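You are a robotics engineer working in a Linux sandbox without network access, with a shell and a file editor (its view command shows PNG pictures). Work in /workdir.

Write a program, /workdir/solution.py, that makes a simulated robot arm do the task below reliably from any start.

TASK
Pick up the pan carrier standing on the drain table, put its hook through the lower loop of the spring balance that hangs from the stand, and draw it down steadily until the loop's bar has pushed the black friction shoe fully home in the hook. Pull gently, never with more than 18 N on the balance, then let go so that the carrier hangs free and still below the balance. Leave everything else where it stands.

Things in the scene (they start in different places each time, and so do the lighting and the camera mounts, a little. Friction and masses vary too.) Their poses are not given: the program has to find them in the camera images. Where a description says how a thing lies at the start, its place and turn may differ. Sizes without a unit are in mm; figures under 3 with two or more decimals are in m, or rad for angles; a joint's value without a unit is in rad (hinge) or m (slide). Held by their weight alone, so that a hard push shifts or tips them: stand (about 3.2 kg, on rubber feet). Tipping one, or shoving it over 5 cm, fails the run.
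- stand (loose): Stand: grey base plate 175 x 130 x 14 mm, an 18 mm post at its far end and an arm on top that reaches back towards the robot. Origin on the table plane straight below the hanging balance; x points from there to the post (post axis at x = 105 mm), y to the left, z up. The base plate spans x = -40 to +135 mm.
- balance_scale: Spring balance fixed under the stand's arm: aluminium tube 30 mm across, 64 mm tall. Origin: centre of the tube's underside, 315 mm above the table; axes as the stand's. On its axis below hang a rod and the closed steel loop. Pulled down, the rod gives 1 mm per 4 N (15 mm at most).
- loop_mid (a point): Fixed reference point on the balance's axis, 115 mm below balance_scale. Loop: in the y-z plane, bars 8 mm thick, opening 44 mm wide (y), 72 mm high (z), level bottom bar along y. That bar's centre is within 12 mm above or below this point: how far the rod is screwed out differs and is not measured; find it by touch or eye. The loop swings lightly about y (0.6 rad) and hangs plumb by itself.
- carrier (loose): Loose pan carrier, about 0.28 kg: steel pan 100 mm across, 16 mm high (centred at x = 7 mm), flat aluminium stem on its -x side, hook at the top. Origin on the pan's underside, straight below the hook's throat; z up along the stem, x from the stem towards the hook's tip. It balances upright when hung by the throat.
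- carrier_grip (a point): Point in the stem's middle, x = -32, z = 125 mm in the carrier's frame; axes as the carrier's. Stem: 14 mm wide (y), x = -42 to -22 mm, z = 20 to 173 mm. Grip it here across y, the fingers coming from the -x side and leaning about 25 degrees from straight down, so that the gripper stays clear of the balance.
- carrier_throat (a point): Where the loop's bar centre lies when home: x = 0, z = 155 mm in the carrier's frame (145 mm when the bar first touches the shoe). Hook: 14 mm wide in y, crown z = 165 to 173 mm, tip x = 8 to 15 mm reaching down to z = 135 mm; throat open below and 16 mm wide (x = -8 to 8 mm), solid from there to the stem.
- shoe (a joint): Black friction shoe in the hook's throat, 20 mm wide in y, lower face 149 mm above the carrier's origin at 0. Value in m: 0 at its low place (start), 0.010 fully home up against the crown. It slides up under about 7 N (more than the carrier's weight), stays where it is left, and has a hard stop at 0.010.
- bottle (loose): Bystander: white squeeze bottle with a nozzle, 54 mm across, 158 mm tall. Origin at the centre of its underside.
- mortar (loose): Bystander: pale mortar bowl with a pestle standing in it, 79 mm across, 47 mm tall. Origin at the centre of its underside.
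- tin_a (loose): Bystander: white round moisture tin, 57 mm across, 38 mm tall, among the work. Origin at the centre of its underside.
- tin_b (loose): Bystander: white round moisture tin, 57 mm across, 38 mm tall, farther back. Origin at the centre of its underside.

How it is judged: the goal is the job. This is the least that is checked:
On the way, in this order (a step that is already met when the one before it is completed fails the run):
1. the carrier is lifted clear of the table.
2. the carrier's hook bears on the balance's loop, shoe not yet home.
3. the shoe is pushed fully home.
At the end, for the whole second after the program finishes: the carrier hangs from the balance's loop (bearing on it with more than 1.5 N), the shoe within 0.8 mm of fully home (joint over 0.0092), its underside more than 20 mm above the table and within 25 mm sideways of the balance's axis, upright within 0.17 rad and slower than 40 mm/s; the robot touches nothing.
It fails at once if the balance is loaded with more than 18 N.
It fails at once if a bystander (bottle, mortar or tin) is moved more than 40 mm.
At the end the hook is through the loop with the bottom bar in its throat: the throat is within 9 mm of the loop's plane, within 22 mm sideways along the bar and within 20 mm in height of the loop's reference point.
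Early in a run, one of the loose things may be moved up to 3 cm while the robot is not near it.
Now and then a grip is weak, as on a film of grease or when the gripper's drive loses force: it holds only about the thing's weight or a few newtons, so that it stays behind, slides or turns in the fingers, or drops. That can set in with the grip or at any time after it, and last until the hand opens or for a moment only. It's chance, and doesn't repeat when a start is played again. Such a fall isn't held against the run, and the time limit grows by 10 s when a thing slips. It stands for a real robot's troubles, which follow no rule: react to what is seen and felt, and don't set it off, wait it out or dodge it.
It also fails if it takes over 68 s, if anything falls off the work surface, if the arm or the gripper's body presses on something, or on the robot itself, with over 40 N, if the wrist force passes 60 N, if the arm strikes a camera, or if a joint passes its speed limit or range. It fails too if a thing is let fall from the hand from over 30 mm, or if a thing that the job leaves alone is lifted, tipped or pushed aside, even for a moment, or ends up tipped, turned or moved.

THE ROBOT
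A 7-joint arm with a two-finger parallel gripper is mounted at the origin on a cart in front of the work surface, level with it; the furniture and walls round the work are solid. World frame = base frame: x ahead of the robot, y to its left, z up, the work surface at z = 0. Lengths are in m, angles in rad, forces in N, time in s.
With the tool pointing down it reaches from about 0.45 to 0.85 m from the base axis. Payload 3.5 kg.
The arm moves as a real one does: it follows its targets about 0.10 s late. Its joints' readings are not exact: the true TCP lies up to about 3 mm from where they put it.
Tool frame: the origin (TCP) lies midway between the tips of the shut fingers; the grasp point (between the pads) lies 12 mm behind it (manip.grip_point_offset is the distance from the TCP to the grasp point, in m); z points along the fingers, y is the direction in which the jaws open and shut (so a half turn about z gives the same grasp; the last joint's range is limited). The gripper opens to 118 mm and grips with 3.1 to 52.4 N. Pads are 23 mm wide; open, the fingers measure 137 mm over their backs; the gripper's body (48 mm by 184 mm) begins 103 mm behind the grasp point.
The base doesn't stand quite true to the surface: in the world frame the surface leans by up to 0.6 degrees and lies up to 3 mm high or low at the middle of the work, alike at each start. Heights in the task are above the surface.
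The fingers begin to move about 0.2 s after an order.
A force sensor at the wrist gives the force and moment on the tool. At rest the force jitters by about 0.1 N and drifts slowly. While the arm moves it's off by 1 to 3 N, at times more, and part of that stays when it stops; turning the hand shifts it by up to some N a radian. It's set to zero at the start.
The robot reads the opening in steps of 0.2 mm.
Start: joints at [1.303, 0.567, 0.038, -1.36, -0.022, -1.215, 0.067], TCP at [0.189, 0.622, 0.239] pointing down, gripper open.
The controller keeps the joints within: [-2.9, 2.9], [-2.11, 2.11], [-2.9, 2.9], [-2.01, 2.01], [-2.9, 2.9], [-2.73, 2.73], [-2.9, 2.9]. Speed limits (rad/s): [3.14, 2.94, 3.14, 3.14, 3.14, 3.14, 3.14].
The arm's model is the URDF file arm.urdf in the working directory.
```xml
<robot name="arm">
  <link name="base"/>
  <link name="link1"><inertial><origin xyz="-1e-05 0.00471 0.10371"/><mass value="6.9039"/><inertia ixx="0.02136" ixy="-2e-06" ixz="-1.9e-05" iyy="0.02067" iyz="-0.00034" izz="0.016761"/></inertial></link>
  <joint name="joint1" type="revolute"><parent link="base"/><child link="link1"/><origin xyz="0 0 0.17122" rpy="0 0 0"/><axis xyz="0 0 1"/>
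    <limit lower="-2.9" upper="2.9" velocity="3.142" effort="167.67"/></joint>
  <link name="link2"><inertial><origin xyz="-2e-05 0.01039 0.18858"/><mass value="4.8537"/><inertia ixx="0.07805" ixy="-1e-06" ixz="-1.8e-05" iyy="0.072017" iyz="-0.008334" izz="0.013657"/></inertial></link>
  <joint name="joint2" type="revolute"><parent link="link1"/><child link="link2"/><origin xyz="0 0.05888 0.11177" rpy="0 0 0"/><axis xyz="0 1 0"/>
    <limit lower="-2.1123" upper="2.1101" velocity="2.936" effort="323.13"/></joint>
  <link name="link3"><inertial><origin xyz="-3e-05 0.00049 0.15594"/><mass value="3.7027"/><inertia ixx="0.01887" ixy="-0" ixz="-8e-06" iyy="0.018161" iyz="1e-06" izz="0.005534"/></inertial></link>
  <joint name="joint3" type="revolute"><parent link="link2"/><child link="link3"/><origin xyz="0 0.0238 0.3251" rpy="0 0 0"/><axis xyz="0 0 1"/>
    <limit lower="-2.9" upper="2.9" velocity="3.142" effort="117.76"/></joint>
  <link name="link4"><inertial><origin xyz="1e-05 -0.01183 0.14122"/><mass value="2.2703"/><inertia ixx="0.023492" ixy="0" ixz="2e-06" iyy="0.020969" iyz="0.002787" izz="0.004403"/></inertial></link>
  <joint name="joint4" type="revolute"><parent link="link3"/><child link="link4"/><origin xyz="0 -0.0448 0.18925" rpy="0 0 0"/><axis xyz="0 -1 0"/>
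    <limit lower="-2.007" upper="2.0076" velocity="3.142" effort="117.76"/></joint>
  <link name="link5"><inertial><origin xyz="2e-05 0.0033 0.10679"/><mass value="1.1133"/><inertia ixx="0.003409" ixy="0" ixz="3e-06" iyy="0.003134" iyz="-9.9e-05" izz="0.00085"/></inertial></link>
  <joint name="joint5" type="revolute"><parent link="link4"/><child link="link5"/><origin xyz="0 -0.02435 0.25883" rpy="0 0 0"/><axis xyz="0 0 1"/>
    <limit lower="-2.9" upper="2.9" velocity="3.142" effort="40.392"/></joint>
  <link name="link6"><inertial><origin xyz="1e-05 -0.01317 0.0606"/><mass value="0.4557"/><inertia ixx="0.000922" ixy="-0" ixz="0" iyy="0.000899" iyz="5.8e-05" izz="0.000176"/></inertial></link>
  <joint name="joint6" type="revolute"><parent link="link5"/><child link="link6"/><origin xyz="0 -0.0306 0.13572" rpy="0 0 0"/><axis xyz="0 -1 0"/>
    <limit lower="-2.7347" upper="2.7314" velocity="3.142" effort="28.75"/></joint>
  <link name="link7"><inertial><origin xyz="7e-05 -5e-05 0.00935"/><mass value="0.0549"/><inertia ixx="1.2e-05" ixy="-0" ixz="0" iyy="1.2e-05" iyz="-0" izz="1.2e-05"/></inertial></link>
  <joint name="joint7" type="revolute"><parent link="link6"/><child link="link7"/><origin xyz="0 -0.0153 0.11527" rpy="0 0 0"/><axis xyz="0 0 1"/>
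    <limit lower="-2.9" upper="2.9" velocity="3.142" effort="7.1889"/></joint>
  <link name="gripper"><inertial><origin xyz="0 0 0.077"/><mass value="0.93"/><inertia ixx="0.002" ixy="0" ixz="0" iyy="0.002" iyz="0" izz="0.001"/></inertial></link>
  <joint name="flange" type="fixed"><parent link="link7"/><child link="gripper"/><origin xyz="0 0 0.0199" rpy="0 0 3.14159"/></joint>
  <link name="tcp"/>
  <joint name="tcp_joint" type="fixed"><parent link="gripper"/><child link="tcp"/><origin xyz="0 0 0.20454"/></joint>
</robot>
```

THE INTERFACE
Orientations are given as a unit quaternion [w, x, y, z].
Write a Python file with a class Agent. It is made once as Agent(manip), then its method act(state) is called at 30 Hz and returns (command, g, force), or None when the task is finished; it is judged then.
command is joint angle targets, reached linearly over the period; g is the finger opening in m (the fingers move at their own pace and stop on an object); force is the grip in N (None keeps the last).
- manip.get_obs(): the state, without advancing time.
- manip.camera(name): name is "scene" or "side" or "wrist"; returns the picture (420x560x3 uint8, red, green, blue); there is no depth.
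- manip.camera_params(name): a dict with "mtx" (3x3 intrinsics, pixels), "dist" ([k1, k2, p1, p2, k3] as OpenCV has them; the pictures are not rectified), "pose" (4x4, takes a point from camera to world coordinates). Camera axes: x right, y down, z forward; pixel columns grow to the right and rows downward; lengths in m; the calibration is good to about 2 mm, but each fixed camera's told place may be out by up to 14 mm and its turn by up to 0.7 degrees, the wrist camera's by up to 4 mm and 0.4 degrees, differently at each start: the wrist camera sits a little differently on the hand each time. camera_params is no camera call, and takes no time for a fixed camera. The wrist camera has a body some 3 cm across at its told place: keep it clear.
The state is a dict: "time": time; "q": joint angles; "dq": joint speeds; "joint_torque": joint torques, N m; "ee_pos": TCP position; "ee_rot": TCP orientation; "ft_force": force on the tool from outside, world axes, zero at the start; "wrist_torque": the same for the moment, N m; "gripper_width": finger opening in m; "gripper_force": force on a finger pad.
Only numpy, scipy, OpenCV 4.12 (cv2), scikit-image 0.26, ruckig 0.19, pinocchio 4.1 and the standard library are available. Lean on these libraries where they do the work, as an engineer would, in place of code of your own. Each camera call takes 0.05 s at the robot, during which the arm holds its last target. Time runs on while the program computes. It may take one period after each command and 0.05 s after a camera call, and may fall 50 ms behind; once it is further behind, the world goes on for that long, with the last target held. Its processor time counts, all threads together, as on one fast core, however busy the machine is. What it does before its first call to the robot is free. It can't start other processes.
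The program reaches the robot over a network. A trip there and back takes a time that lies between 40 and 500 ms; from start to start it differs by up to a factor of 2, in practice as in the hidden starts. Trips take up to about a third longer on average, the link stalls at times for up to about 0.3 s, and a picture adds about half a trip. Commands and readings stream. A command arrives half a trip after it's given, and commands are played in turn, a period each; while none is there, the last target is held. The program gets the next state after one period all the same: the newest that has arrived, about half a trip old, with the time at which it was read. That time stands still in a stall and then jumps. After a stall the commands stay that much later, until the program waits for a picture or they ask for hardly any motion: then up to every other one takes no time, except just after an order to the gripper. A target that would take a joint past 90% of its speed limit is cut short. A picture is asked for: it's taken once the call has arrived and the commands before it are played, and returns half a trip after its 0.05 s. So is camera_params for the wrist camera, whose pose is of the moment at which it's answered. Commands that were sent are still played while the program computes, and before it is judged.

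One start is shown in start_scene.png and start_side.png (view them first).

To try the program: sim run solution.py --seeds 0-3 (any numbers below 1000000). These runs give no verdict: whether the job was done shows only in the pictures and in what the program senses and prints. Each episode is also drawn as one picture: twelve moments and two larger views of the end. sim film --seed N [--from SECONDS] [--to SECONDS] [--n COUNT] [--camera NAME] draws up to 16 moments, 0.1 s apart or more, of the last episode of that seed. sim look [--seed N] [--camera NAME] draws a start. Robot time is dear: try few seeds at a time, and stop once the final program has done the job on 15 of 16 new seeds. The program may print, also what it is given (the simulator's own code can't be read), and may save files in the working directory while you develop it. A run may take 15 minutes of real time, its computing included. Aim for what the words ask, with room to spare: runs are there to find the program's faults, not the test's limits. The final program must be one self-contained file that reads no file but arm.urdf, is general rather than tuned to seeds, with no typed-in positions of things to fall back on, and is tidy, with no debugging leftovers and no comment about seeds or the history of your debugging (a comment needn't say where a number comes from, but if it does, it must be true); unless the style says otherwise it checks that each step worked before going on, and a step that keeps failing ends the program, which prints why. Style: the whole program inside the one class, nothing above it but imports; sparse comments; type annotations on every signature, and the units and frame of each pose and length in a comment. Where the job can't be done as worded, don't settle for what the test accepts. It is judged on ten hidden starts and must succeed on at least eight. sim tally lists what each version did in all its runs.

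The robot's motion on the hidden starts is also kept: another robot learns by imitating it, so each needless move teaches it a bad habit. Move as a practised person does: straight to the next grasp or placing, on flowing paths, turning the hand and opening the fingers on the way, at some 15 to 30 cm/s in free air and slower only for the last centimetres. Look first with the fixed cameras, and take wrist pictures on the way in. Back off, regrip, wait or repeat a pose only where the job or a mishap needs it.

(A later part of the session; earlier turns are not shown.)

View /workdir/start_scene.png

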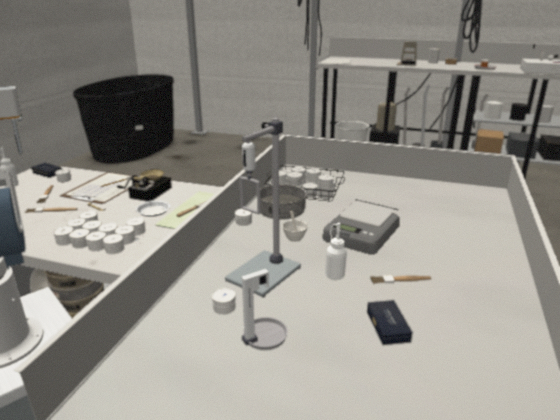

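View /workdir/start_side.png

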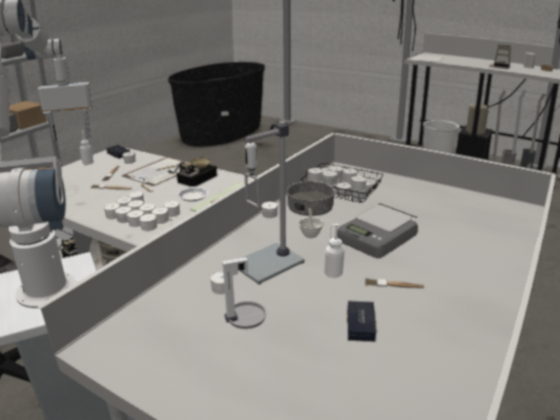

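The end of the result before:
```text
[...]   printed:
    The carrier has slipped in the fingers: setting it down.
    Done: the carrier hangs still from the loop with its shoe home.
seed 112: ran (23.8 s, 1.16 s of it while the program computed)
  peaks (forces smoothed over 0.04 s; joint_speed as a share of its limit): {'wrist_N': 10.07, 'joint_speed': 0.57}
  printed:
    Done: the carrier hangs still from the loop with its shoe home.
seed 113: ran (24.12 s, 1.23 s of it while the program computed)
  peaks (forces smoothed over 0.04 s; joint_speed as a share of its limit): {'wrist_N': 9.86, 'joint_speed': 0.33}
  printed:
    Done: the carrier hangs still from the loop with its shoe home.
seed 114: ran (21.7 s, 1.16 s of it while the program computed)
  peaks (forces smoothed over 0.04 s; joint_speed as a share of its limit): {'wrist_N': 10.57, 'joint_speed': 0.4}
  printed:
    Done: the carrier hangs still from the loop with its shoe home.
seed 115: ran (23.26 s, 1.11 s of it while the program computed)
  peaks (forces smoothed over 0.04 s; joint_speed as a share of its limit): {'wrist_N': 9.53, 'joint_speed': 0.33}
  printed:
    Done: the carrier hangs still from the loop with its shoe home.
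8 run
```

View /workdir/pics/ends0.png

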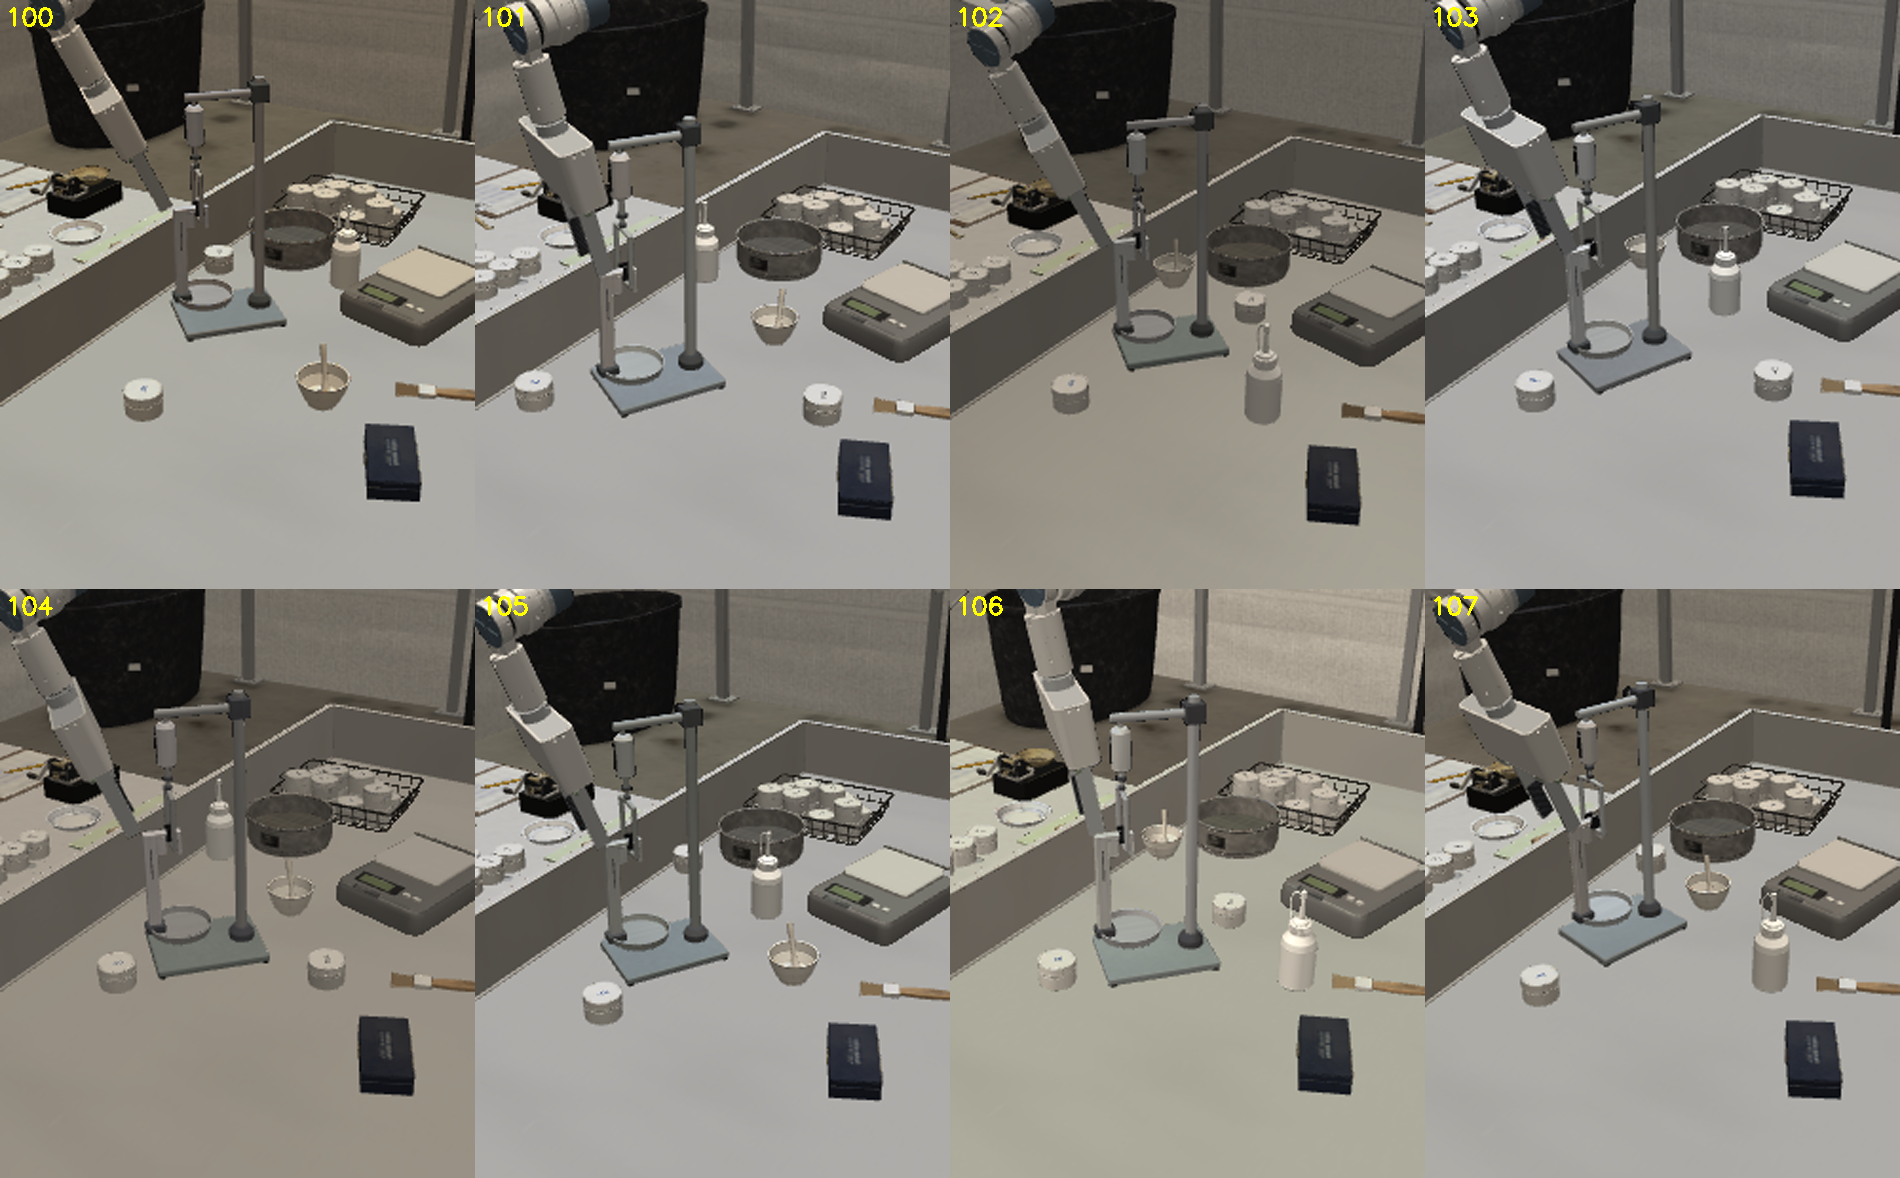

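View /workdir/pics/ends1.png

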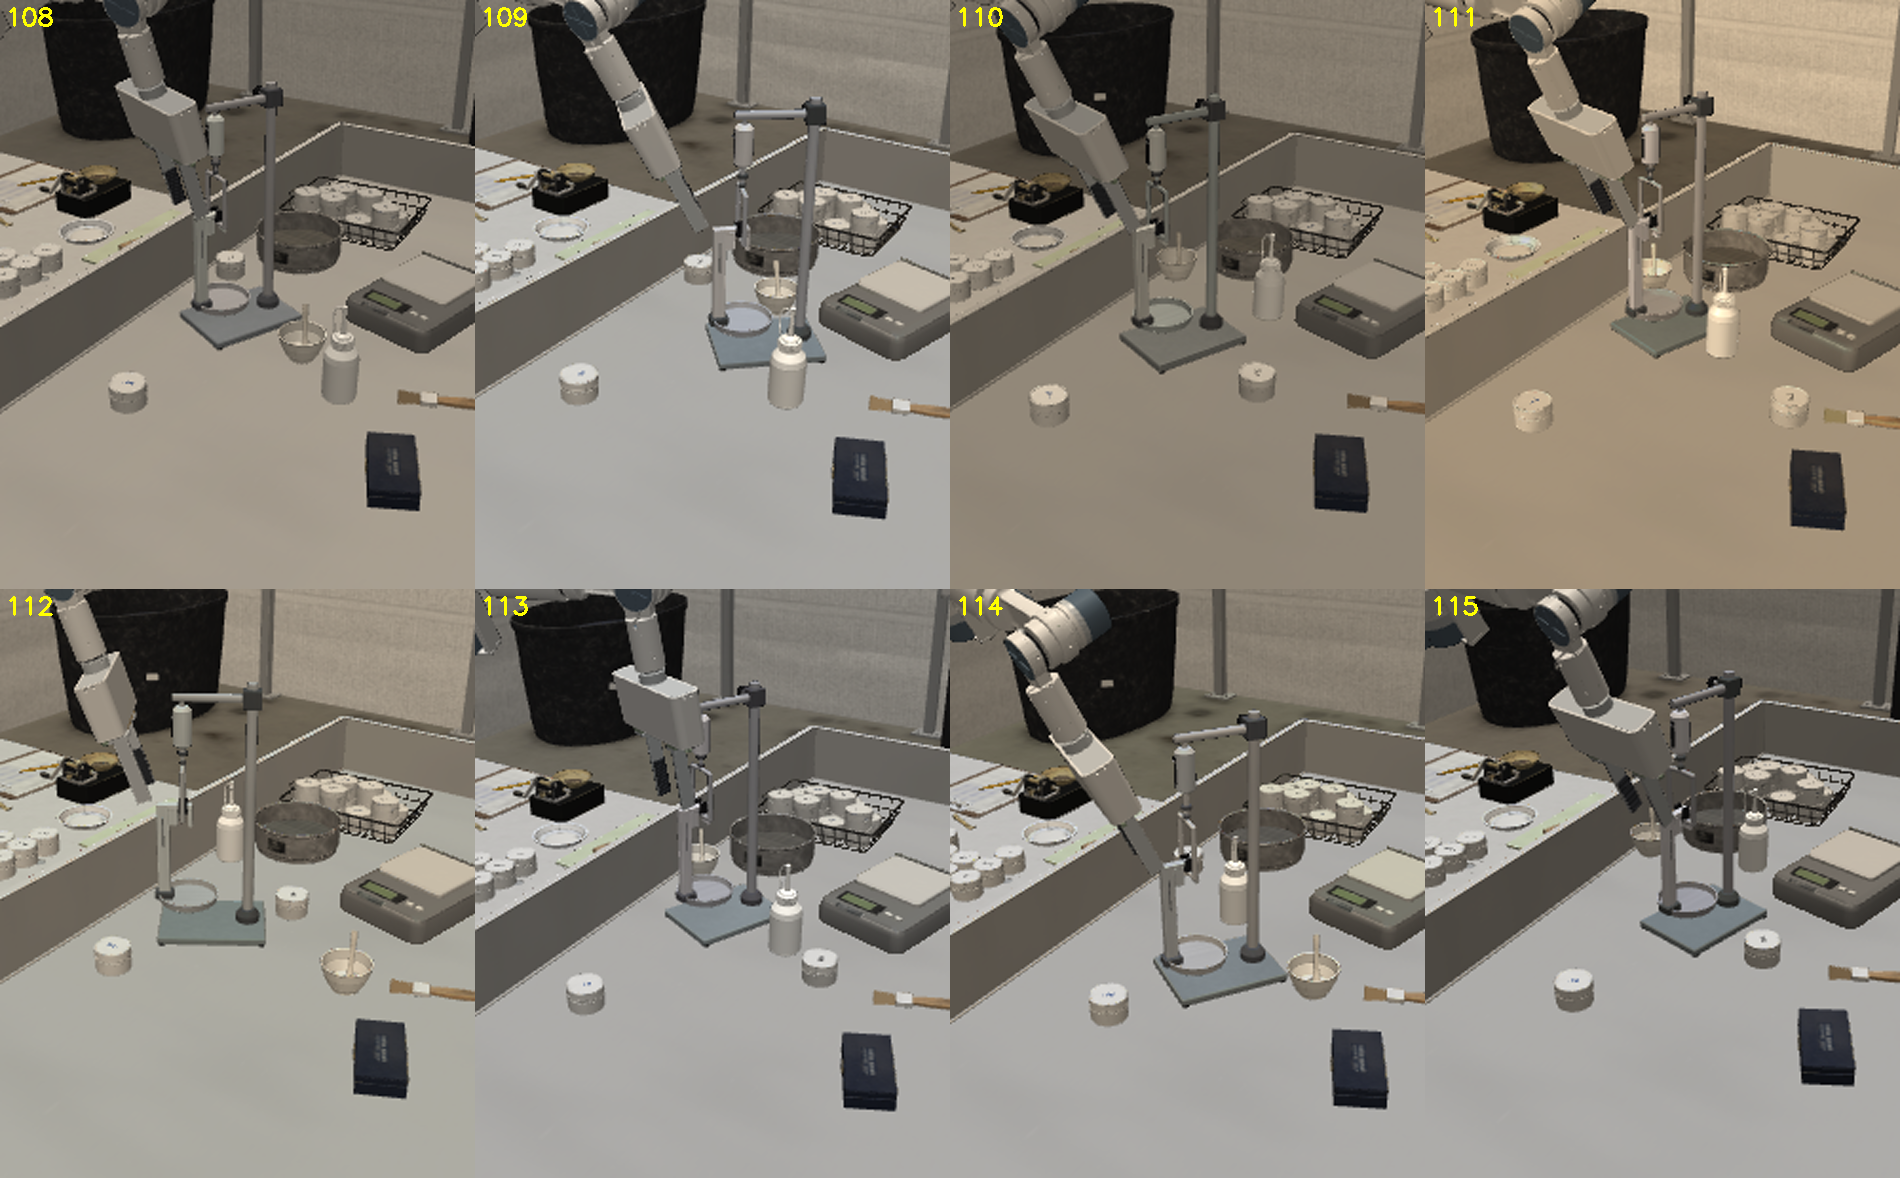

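```bash
cd /workdir; for s in 105 110 111; do sim film --seed $s --from 8 --to 10.8 --n 4 --camera wrist; done; sim film --seed 109 --from 6 --to 12 --n 8 --camera wrist; sim film --seed 101 --from 8.4 --to 10.5 --n 8 --camera side; ls -t pics | head -5; python - <<'E'
import cv2,glob,numpy as np,os
f=lambda s:cv2.imread(max(glob.glob('/workdir/pics/part_*_%d.png'%s),key=os.path.getmtime))
ims=[f(s) for s in (105,110,111,109,101)]; print([i.shape for i in ims])
ims=[cv2.resize(i,(1500,int(i.shape[0]*1500/i.shape[1]))) for i in ims]
cv2.imwrite('/workdir/pics/a.png',np.vstack(ims[:3])); cv2.imwrite('/workdir/pics/b.png',np.vstack(ims[3:]))
E
sim tally | tail -12
```

View /workdir/pics/a.png

View /workdir/pics/b.png

```text
picture: /workdir/pics/part_1_105.png
picture: /workdir/pics/part_2_110.png
picture: /workdir/pics/part_3_111.png
picture: /workdir/pics/part_4_109.png
picture: /workdir/pics/part_5_101.png
part_5_101.png
part_4_109.png
part_3_111.png
part_2_110.png
part_1_105.png
[(900, 1200, 3), (900, 1200, 3), (900, 1200, 3), (900, 1200, 3), (900, 1200, 3)]
version 7, dev/rec_run.py: 1 runs, on seeds 8; peak wrist force 4 N, highest fall 5 mm, largest shift of a thing to be left alone 1 mm
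version 8, dev/rec_run.py: 1 runs, on seeds 9; peak wrist force 9 N, highest fall 43 mm, largest shift of a thing to be left alone 18 mm
version 9, dev/rec_run.py: 1 runs, on seeds 10; peak wrist force 8 N, highest fall 1 mm, largest shift of a thing to be left alone 1 mm
version 10, dev/rec_run.py: 1 runs, on seeds 8; peak wrist force 10 N, highest fall 5 mm, largest shift of a thing to be left alone 1 mm
version 11, dev/rec_run.py: 1 runs, on seeds 11; peak wrist force 11 N, highest fall 0 mm, largest shift of a thing to be left alone 0 mm
version 12, dev/rec_run.py: 1 runs, on seeds 12; peak wrist force 10 N, highest fall 2 mm, largest shift of a thing to be left alone 0 mm
version 13, dev/rec_run.py: 1 runs, on seeds 12; peak wrist force 21 N, highest fall 0 mm, largest shift of a thing to be left alone 0 mm
version 14, dev/rec_run.py: 6 runs, on seeds 13-18; peak wrist force 10 N, highest fall 0 mm, largest shift of a thing to be left alone 1 mm
version 15, dev/rec_run.py: 1 runs, on seeds 10; peak wrist force 8 N, highest fall 0 mm, largest shift of a thing to be left alone 1 mm
version 16, dev/rec_run.py: 1 runs, on seeds 12; peak wrist force 10 N, highest fall 0 mm, largest shift of a thing to be left alone 0 mm
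version 17, dev/rec_run.py: 1 runs, on seeds 16; peak wrist force 10 N, highest fall 0 mm, largest shift of a thing to be left alone 1 mm
version 18, solution.py as it stands: 16 runs, on seeds 100-115; peak wrist force 11 N, highest fall 5 mm, largest shift of a thing to be left alone 1 mm
```

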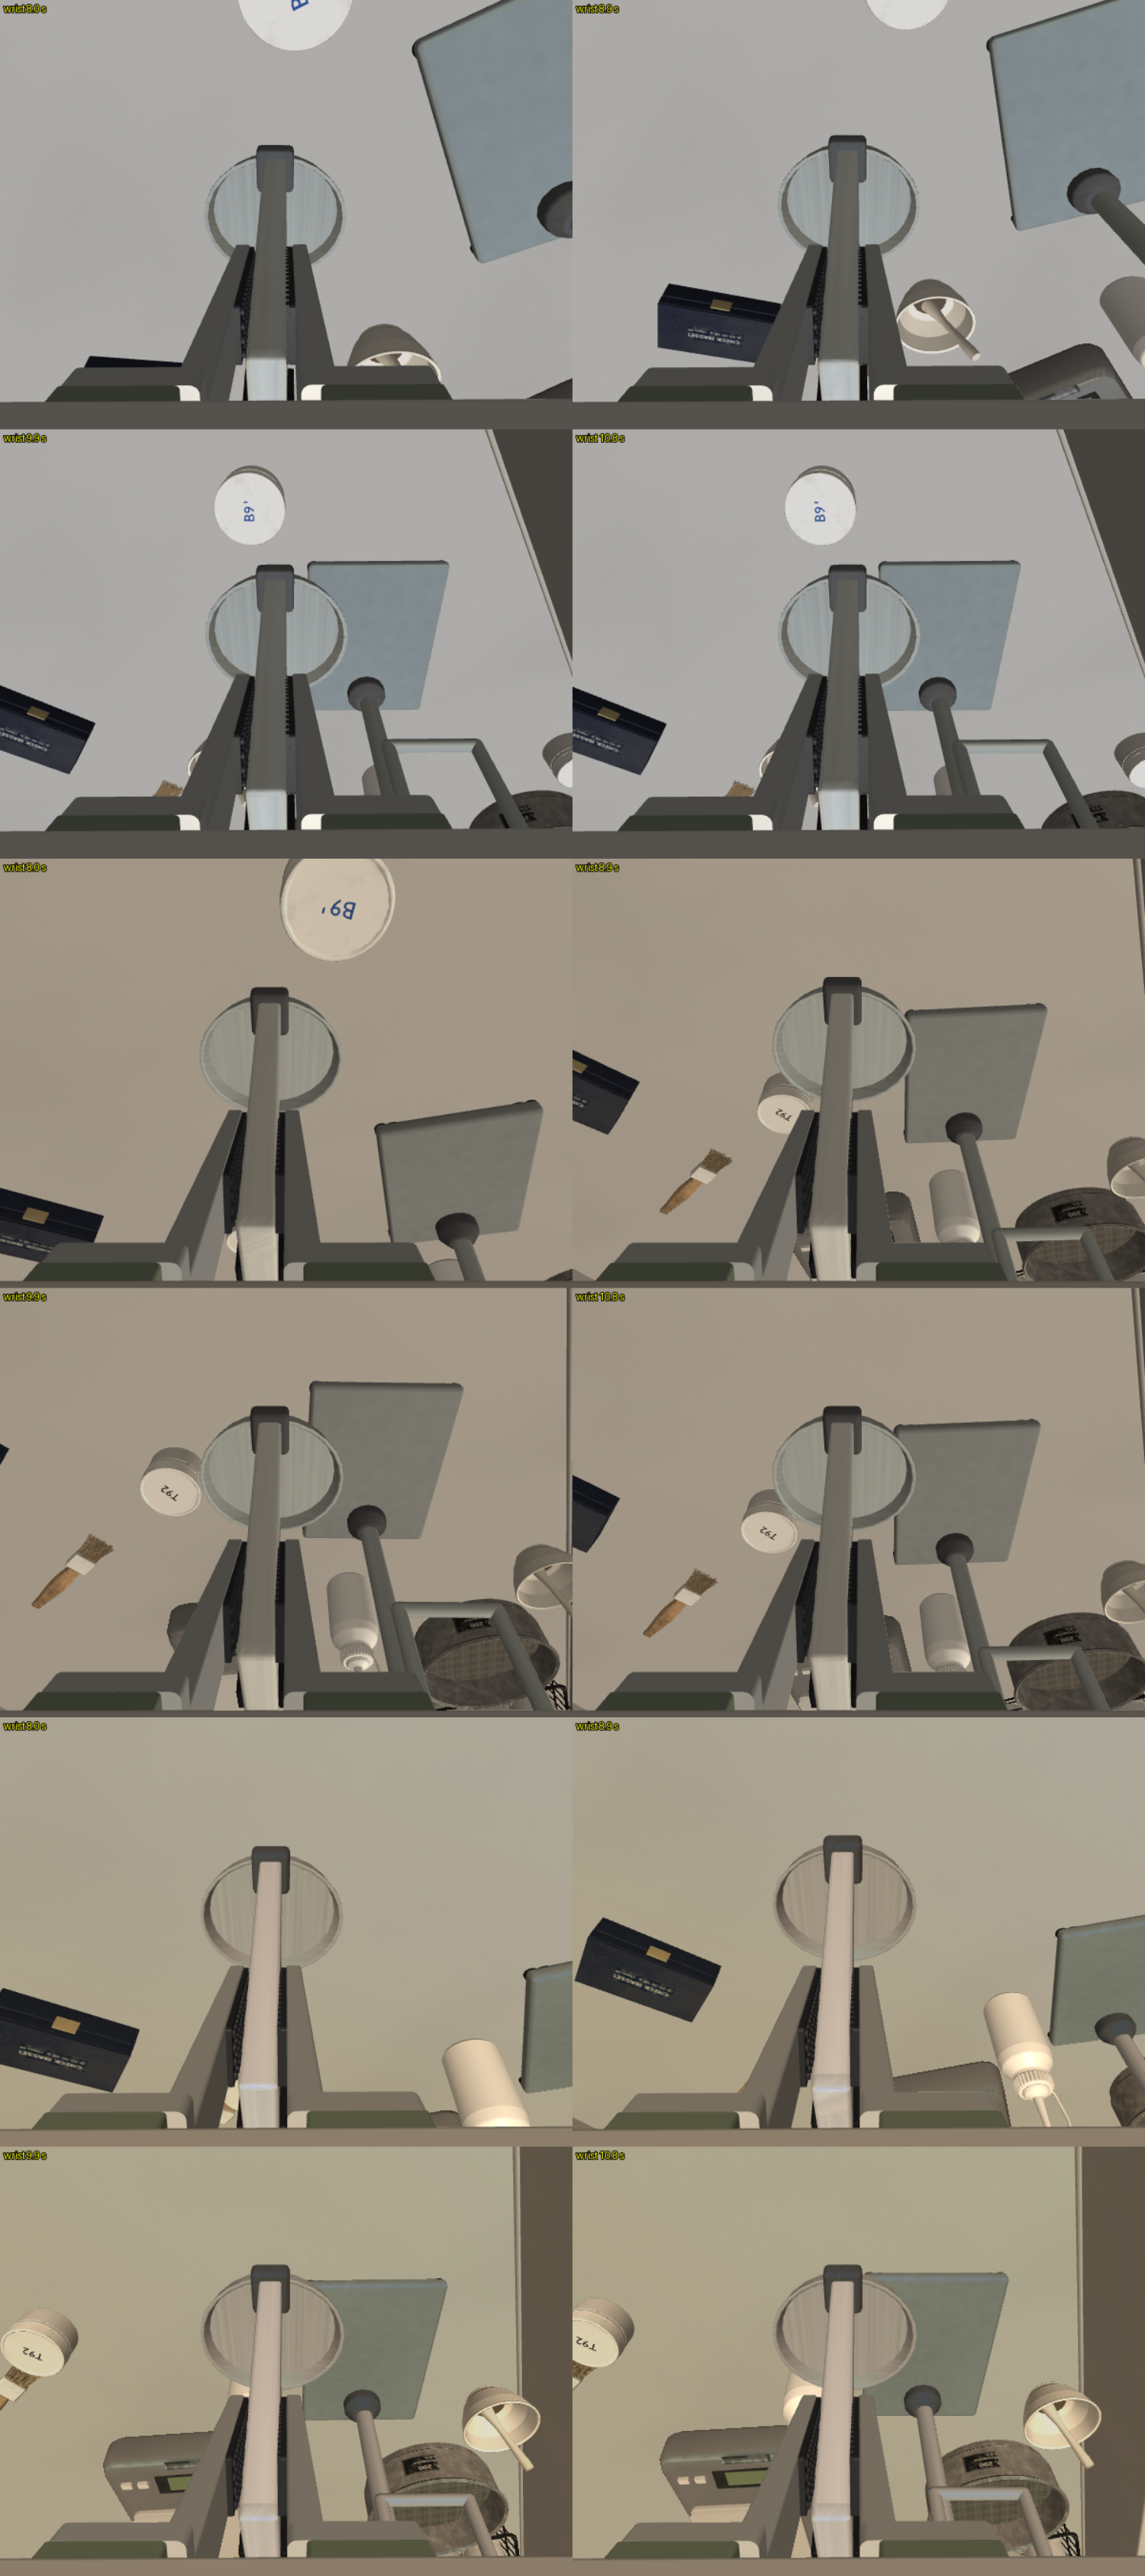

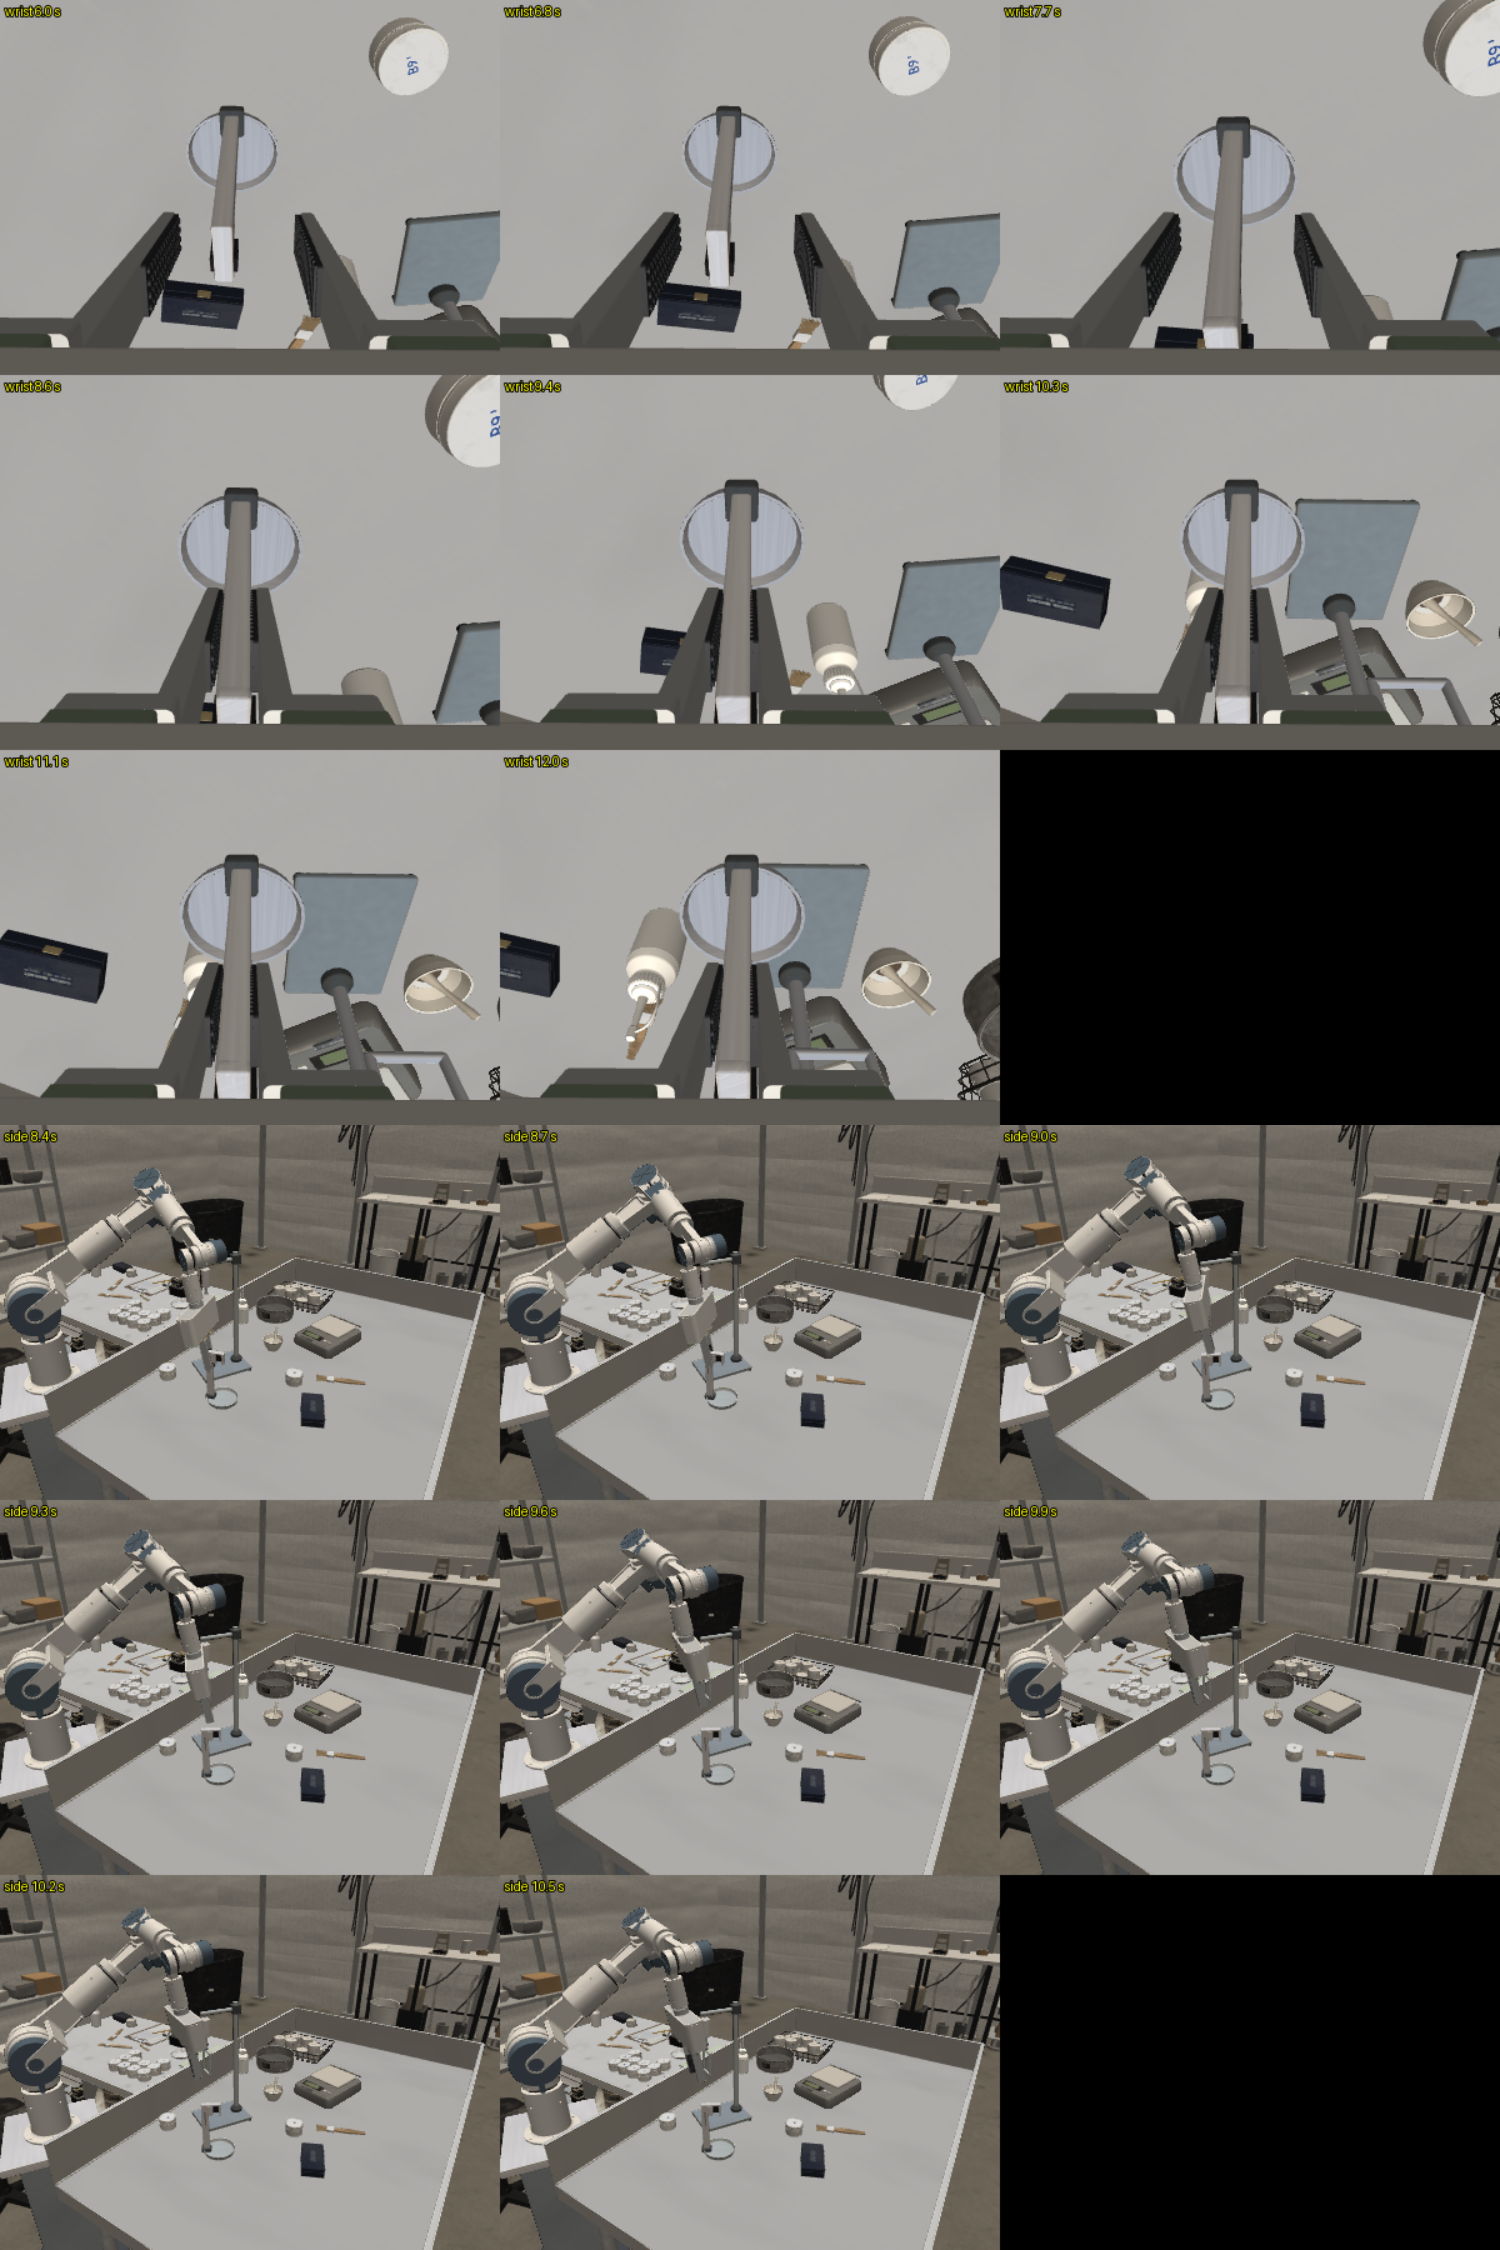

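```bash
cd /workdir; cat > dev/v5.py <<'E'
import pickle,glob,numpy as np
np.set_printoptions(precision=2,suppress=True,linewidth=200)
for f in ['data/old/r_1799218417455.pkl','data/old/r_1799218599880.pkl','data/old/r_1799218598885.pkl']:
    L=pickle.load(open(f,'rb'))['log']; i=next(i for i,l in enumerate(L) if l[0]['gripper_force']>1); s0=L[i-4][0]; print(f)
    for l in L[i-4:i+34:2]:
        s=l[0]; print('%.2f'%s['time'],(s['ee_pos']-s0['ee_pos'])*1e3,s['ft_force']-s0['ft_force'],s['wrist_torque']-s0['wrist_torque'],'%.1f %.1f'%(s['gripper_width']*1e3,s['gripper_force']))
E
python dev/v5.py
```

```text
data/old/r_1799218417455.pkl
8.09 [0. 0. 0.] [0. 0. 0.] [0. 0. 0.] 38.6 0.0
8.18 [ 0.02 -0.05  0.01] [ 0.13 -0.02 -0.02] [-0.01  0.01  0.01] 19.8 0.0
8.22 [ 0.01  0.   -0.  ] [-0.53 -0.57 -2.5 ] [-0.    0.26 -0.05] 13.9 48.0
8.29 [ 0.04  0.02 -0.02] [-0.05  0.01 -2.18] [ 0.09  0.2  -0.01] 13.9 48.0
8.38 [ 0.07  0.03 -0.  ] [-0.06 -0.03 -2.17] [0.09 0.18 0.01] 13.9 48.0
8.44 [ 0.04  0.01 -0.01] [-0.11 -0.05 -2.04] [ 0.08  0.15 -0.03] 13.9 48.0
8.50 [ 0.05  0.02 -0.02] [-0.08 -0.03 -1.96] [ 0.07  0.17 -0.01] 13.9 48.0
8.56 [ 0.04  0.02 -0.02] [-0.07 -0.11 -1.97] [ 0.08  0.16 -0.02] 13.9 48.0
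8.62 [ 0.16 -0.22  0.07] [-0.39  0.21 -2.45] [0.18 0.24 0.01] 13.9 48.0
8.69 [ 0.57 -1.12  0.51] [ 0.64  0.25 -3.56] [0.2  0.19 0.02] 13.9 48.0
8.76 [-0.43 -1.99  2.49] [ 0.6   0.4  -3.71] [0.18 0.26 0.01] 13.9 48.0
8.82 [-1.12 -3.01  7.27] [ 0.45  0.43 -3.69] [0.21 0.26 0.03] 13.9 48.0
8.89 [-1.62 -4.59 14.57] [-0.35  0.15 -3.91] [ 0.26  0.44 -0.01] 13.9 48.0
8.97 [-2.02 -7.37 26.39] [ 0.43  0.3  -3.25] [ 0.13  0.29 -0.  ] 13.9 48.0
9.04 [-2.63 -9.74 37.4 ] [ 0.72  0.37 -2.78] [ 0.11  0.3  -0.02] 13.9 48.0
9.10 [ -3.17 -11.72  48.21] [ 0.63 -0.28 -3.01] [ 0.1   0.34 -0.01] 13.9 48.0
9.18 [ -3.62 -13.6   63.52] [ 0.03 -1.02 -3.31] [ 0.08  0.34 -0.01] 13.9 48.0
9.22 [ -3.34 -13.96  74.06] [-0.87 -1.77 -1.97] [-0.02  0.32 -0.04] 13.9 48.0
9.29 [ 0.31 -9.58 84.74] [-0.71 -1.13 -1.82] [-0.22  0.41 -0.13] 13.9 48.0
data/old/r_1799218599880.pkl
8.02 [0. 0. 0.] [0. 0. 0.] [0. 0. 0.] 43.9 0.0
8.08 [ 0.04 -0.06  0.03] [ 0.07 -0.07  0.08] [-0.    0.01  0.  ] 29.2 0.0
8.15 [ 0.01 -0.15  0.09] [-2.03 -1.3   1.91] [-0.03  0.03 -0.01] 14.1 2.5
8.22 [0.07 0.05 0.  ] [-0.12  0.03 -1.77] [ 0.09  0.19 -0.  ] 13.9 48.0
8.28 [ 0.09  0.06 -0.01] [ 0.04  0.24 -1.89] [0.09 0.18 0.01] 13.9 48.0
8.36 [0.08 0.07 0.  ] [ 0.01  0.02 -1.44] [-0.02  0.18 -0.02] 13.9 47.3
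8.42 [ 0.07  0.03 -0.  ] [ 0.06  0.2  -1.34] [-0.02  0.18 -0.01] 13.9 47.0
8.49 [ 0.07  0.05 -0.  ] [ 0.16  0.14 -1.32] [-0.01  0.19 -0.01] 13.9 47.0
8.55 [ 0.23 -0.02  0.05] [-0.21 -0.06 -1.57] [-0.01  0.3  -0.06] 13.9 47.0
8.62 [ 0.8  -0.51  0.35] [ 0.84 -0.07 -2.8 ] [0.1  0.16 0.01] 13.9 47.0
8.68 [ 0.14 -0.89  1.47] [ 0.52 -0.04 -3.87] [0.14 0.2  0.02] 13.9 47.0
8.75 [-1.01 -1.48  6.18] [-1.4   1.23 -4.97] [0.71 1.01 0.02] 13.9 48.0
8.80 [-1.45 -2.21 11.4 ] [ 0.2   0.24 -4.67] [ 0.29  0.52 -0.01] 13.9 48.0
8.88 [-1.7  -3.97 22.9 ] [ 0.79 -0.16 -5.47] [0.3  0.3  0.04] 13.9 48.0
8.93 [-1.97 -5.03 29.55] [ 0.12 -0.39 -4.26] [ 0.24  0.35 -0.  ] 13.9 48.0
8.98 [-2.34 -6.1  39.6 ] [ 0.87  0.05 -4.21] [0.23 0.36 0.02] 13.9 48.0
9.08 [-2.78 -7.47 59.1 ] [ 0.4  -1.16 -3.53] [ 0.15  0.35 -0.01] 13.9 48.0
9.13 [-3.32 -7.46 69.39] [-0.12 -3.36 -2.47] [-0.18  0.35 -0.14] 13.9 48.0
9.22 [-1.4   2.2  83.12] [-1.31 -0.46 -3.73] [ 0.15  0.45 -0.03] 13.9 48.0
data/old/r_1799218598885.pkl
8.08 [0. 0. 0.] [0. 0. 0.] [0. 0. 0.] 38.6 0.0
8.14 [ 0.1  -0.05  0.05] [ 0.1  -0.16  0.07] [ 0.01  0.   -0.01] 25.5 0.0
8.21 [ 0.15 -0.08  0.07] [ 0.14  0.54 -0.74] [0.06 0.1  0.07] 13.7 48.0
8.28 [ 0.21 -0.11  0.07] [ 0.19  0.18 -0.63] [0.06 0.09 0.01] 13.7 48.0
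8.32 [ 0.18 -0.13  0.08] [-0.05  0.22 -0.46] [0.07 0.11 0.03] 13.7 48.0
8.40 [ 0.22 -0.14  0.09] [ 0.03  0.18 -0.6 ] [0.07 0.14 0.01] 13.7 48.0
8.47 [ 0.24 -0.14  0.08] [-0.26  0.23 -0.88] [0.07 0.17 0.01] 13.7 48.0
8.47 [ 0.24 -0.14  0.08] [-0.26  0.23 -0.88] [0.07 0.17 0.01] 13.7 48.0
8.61 [ 0.69 -0.5   0.29] [-0.03 -0.18 -2.51] [ 0.17  0.27 -0.  ] 13.7 48.0
8.65 [ 0.9  -0.85  0.42] [ 0.04  0.02 -2.47] [0.15 0.24 0.  ] 13.7 48.0
8.75 [-0.19 -0.93  1.49] [-0.24  0.51 -3.78] [ 0.17  0.33 -0.01] 13.7 48.0
8.79 [-0.64 -1.08  3.59] [-0.08  0.18 -3.8 ] [ 0.17  0.34 -0.02] 13.7 48.0
8.88 [-0.85 -1.88 11.18] [ 0.32  0.63 -3.24] [ 0.14  0.31 -0.01] 13.7 48.0
8.95 [-0.96 -3.11 20.92] [-0.51  0.02 -3.1 ] [0.13 0.28 0.02] 13.7 48.0
9.02 [-1.27 -4.48 31.06] [ 0.08 -1.41 -3.48] [ 0.08  0.33 -0.04] 13.7 48.0
9.07 [-1.52 -5.35 41.28] [ 0.73 -0.95 -3.23] [ 0.14  0.3  -0.01] 13.7 48.0
9.15 [-2.01 -6.76 56.27] [ 0.22 -0.64 -2.84] [ 0.08  0.32 -0.02] 13.7 48.0
9.21 [-2.13 -7.38 68.82] [ 0.21 -0.24 -3.09] [ 0.03  0.34 -0.02] 13.7 48.0
9.28 [-0.61 -6.07 83.63] [-0.57 -2.63 -1.7 ] [-0.17  0.41 -0.13] 13.7 48.0
```

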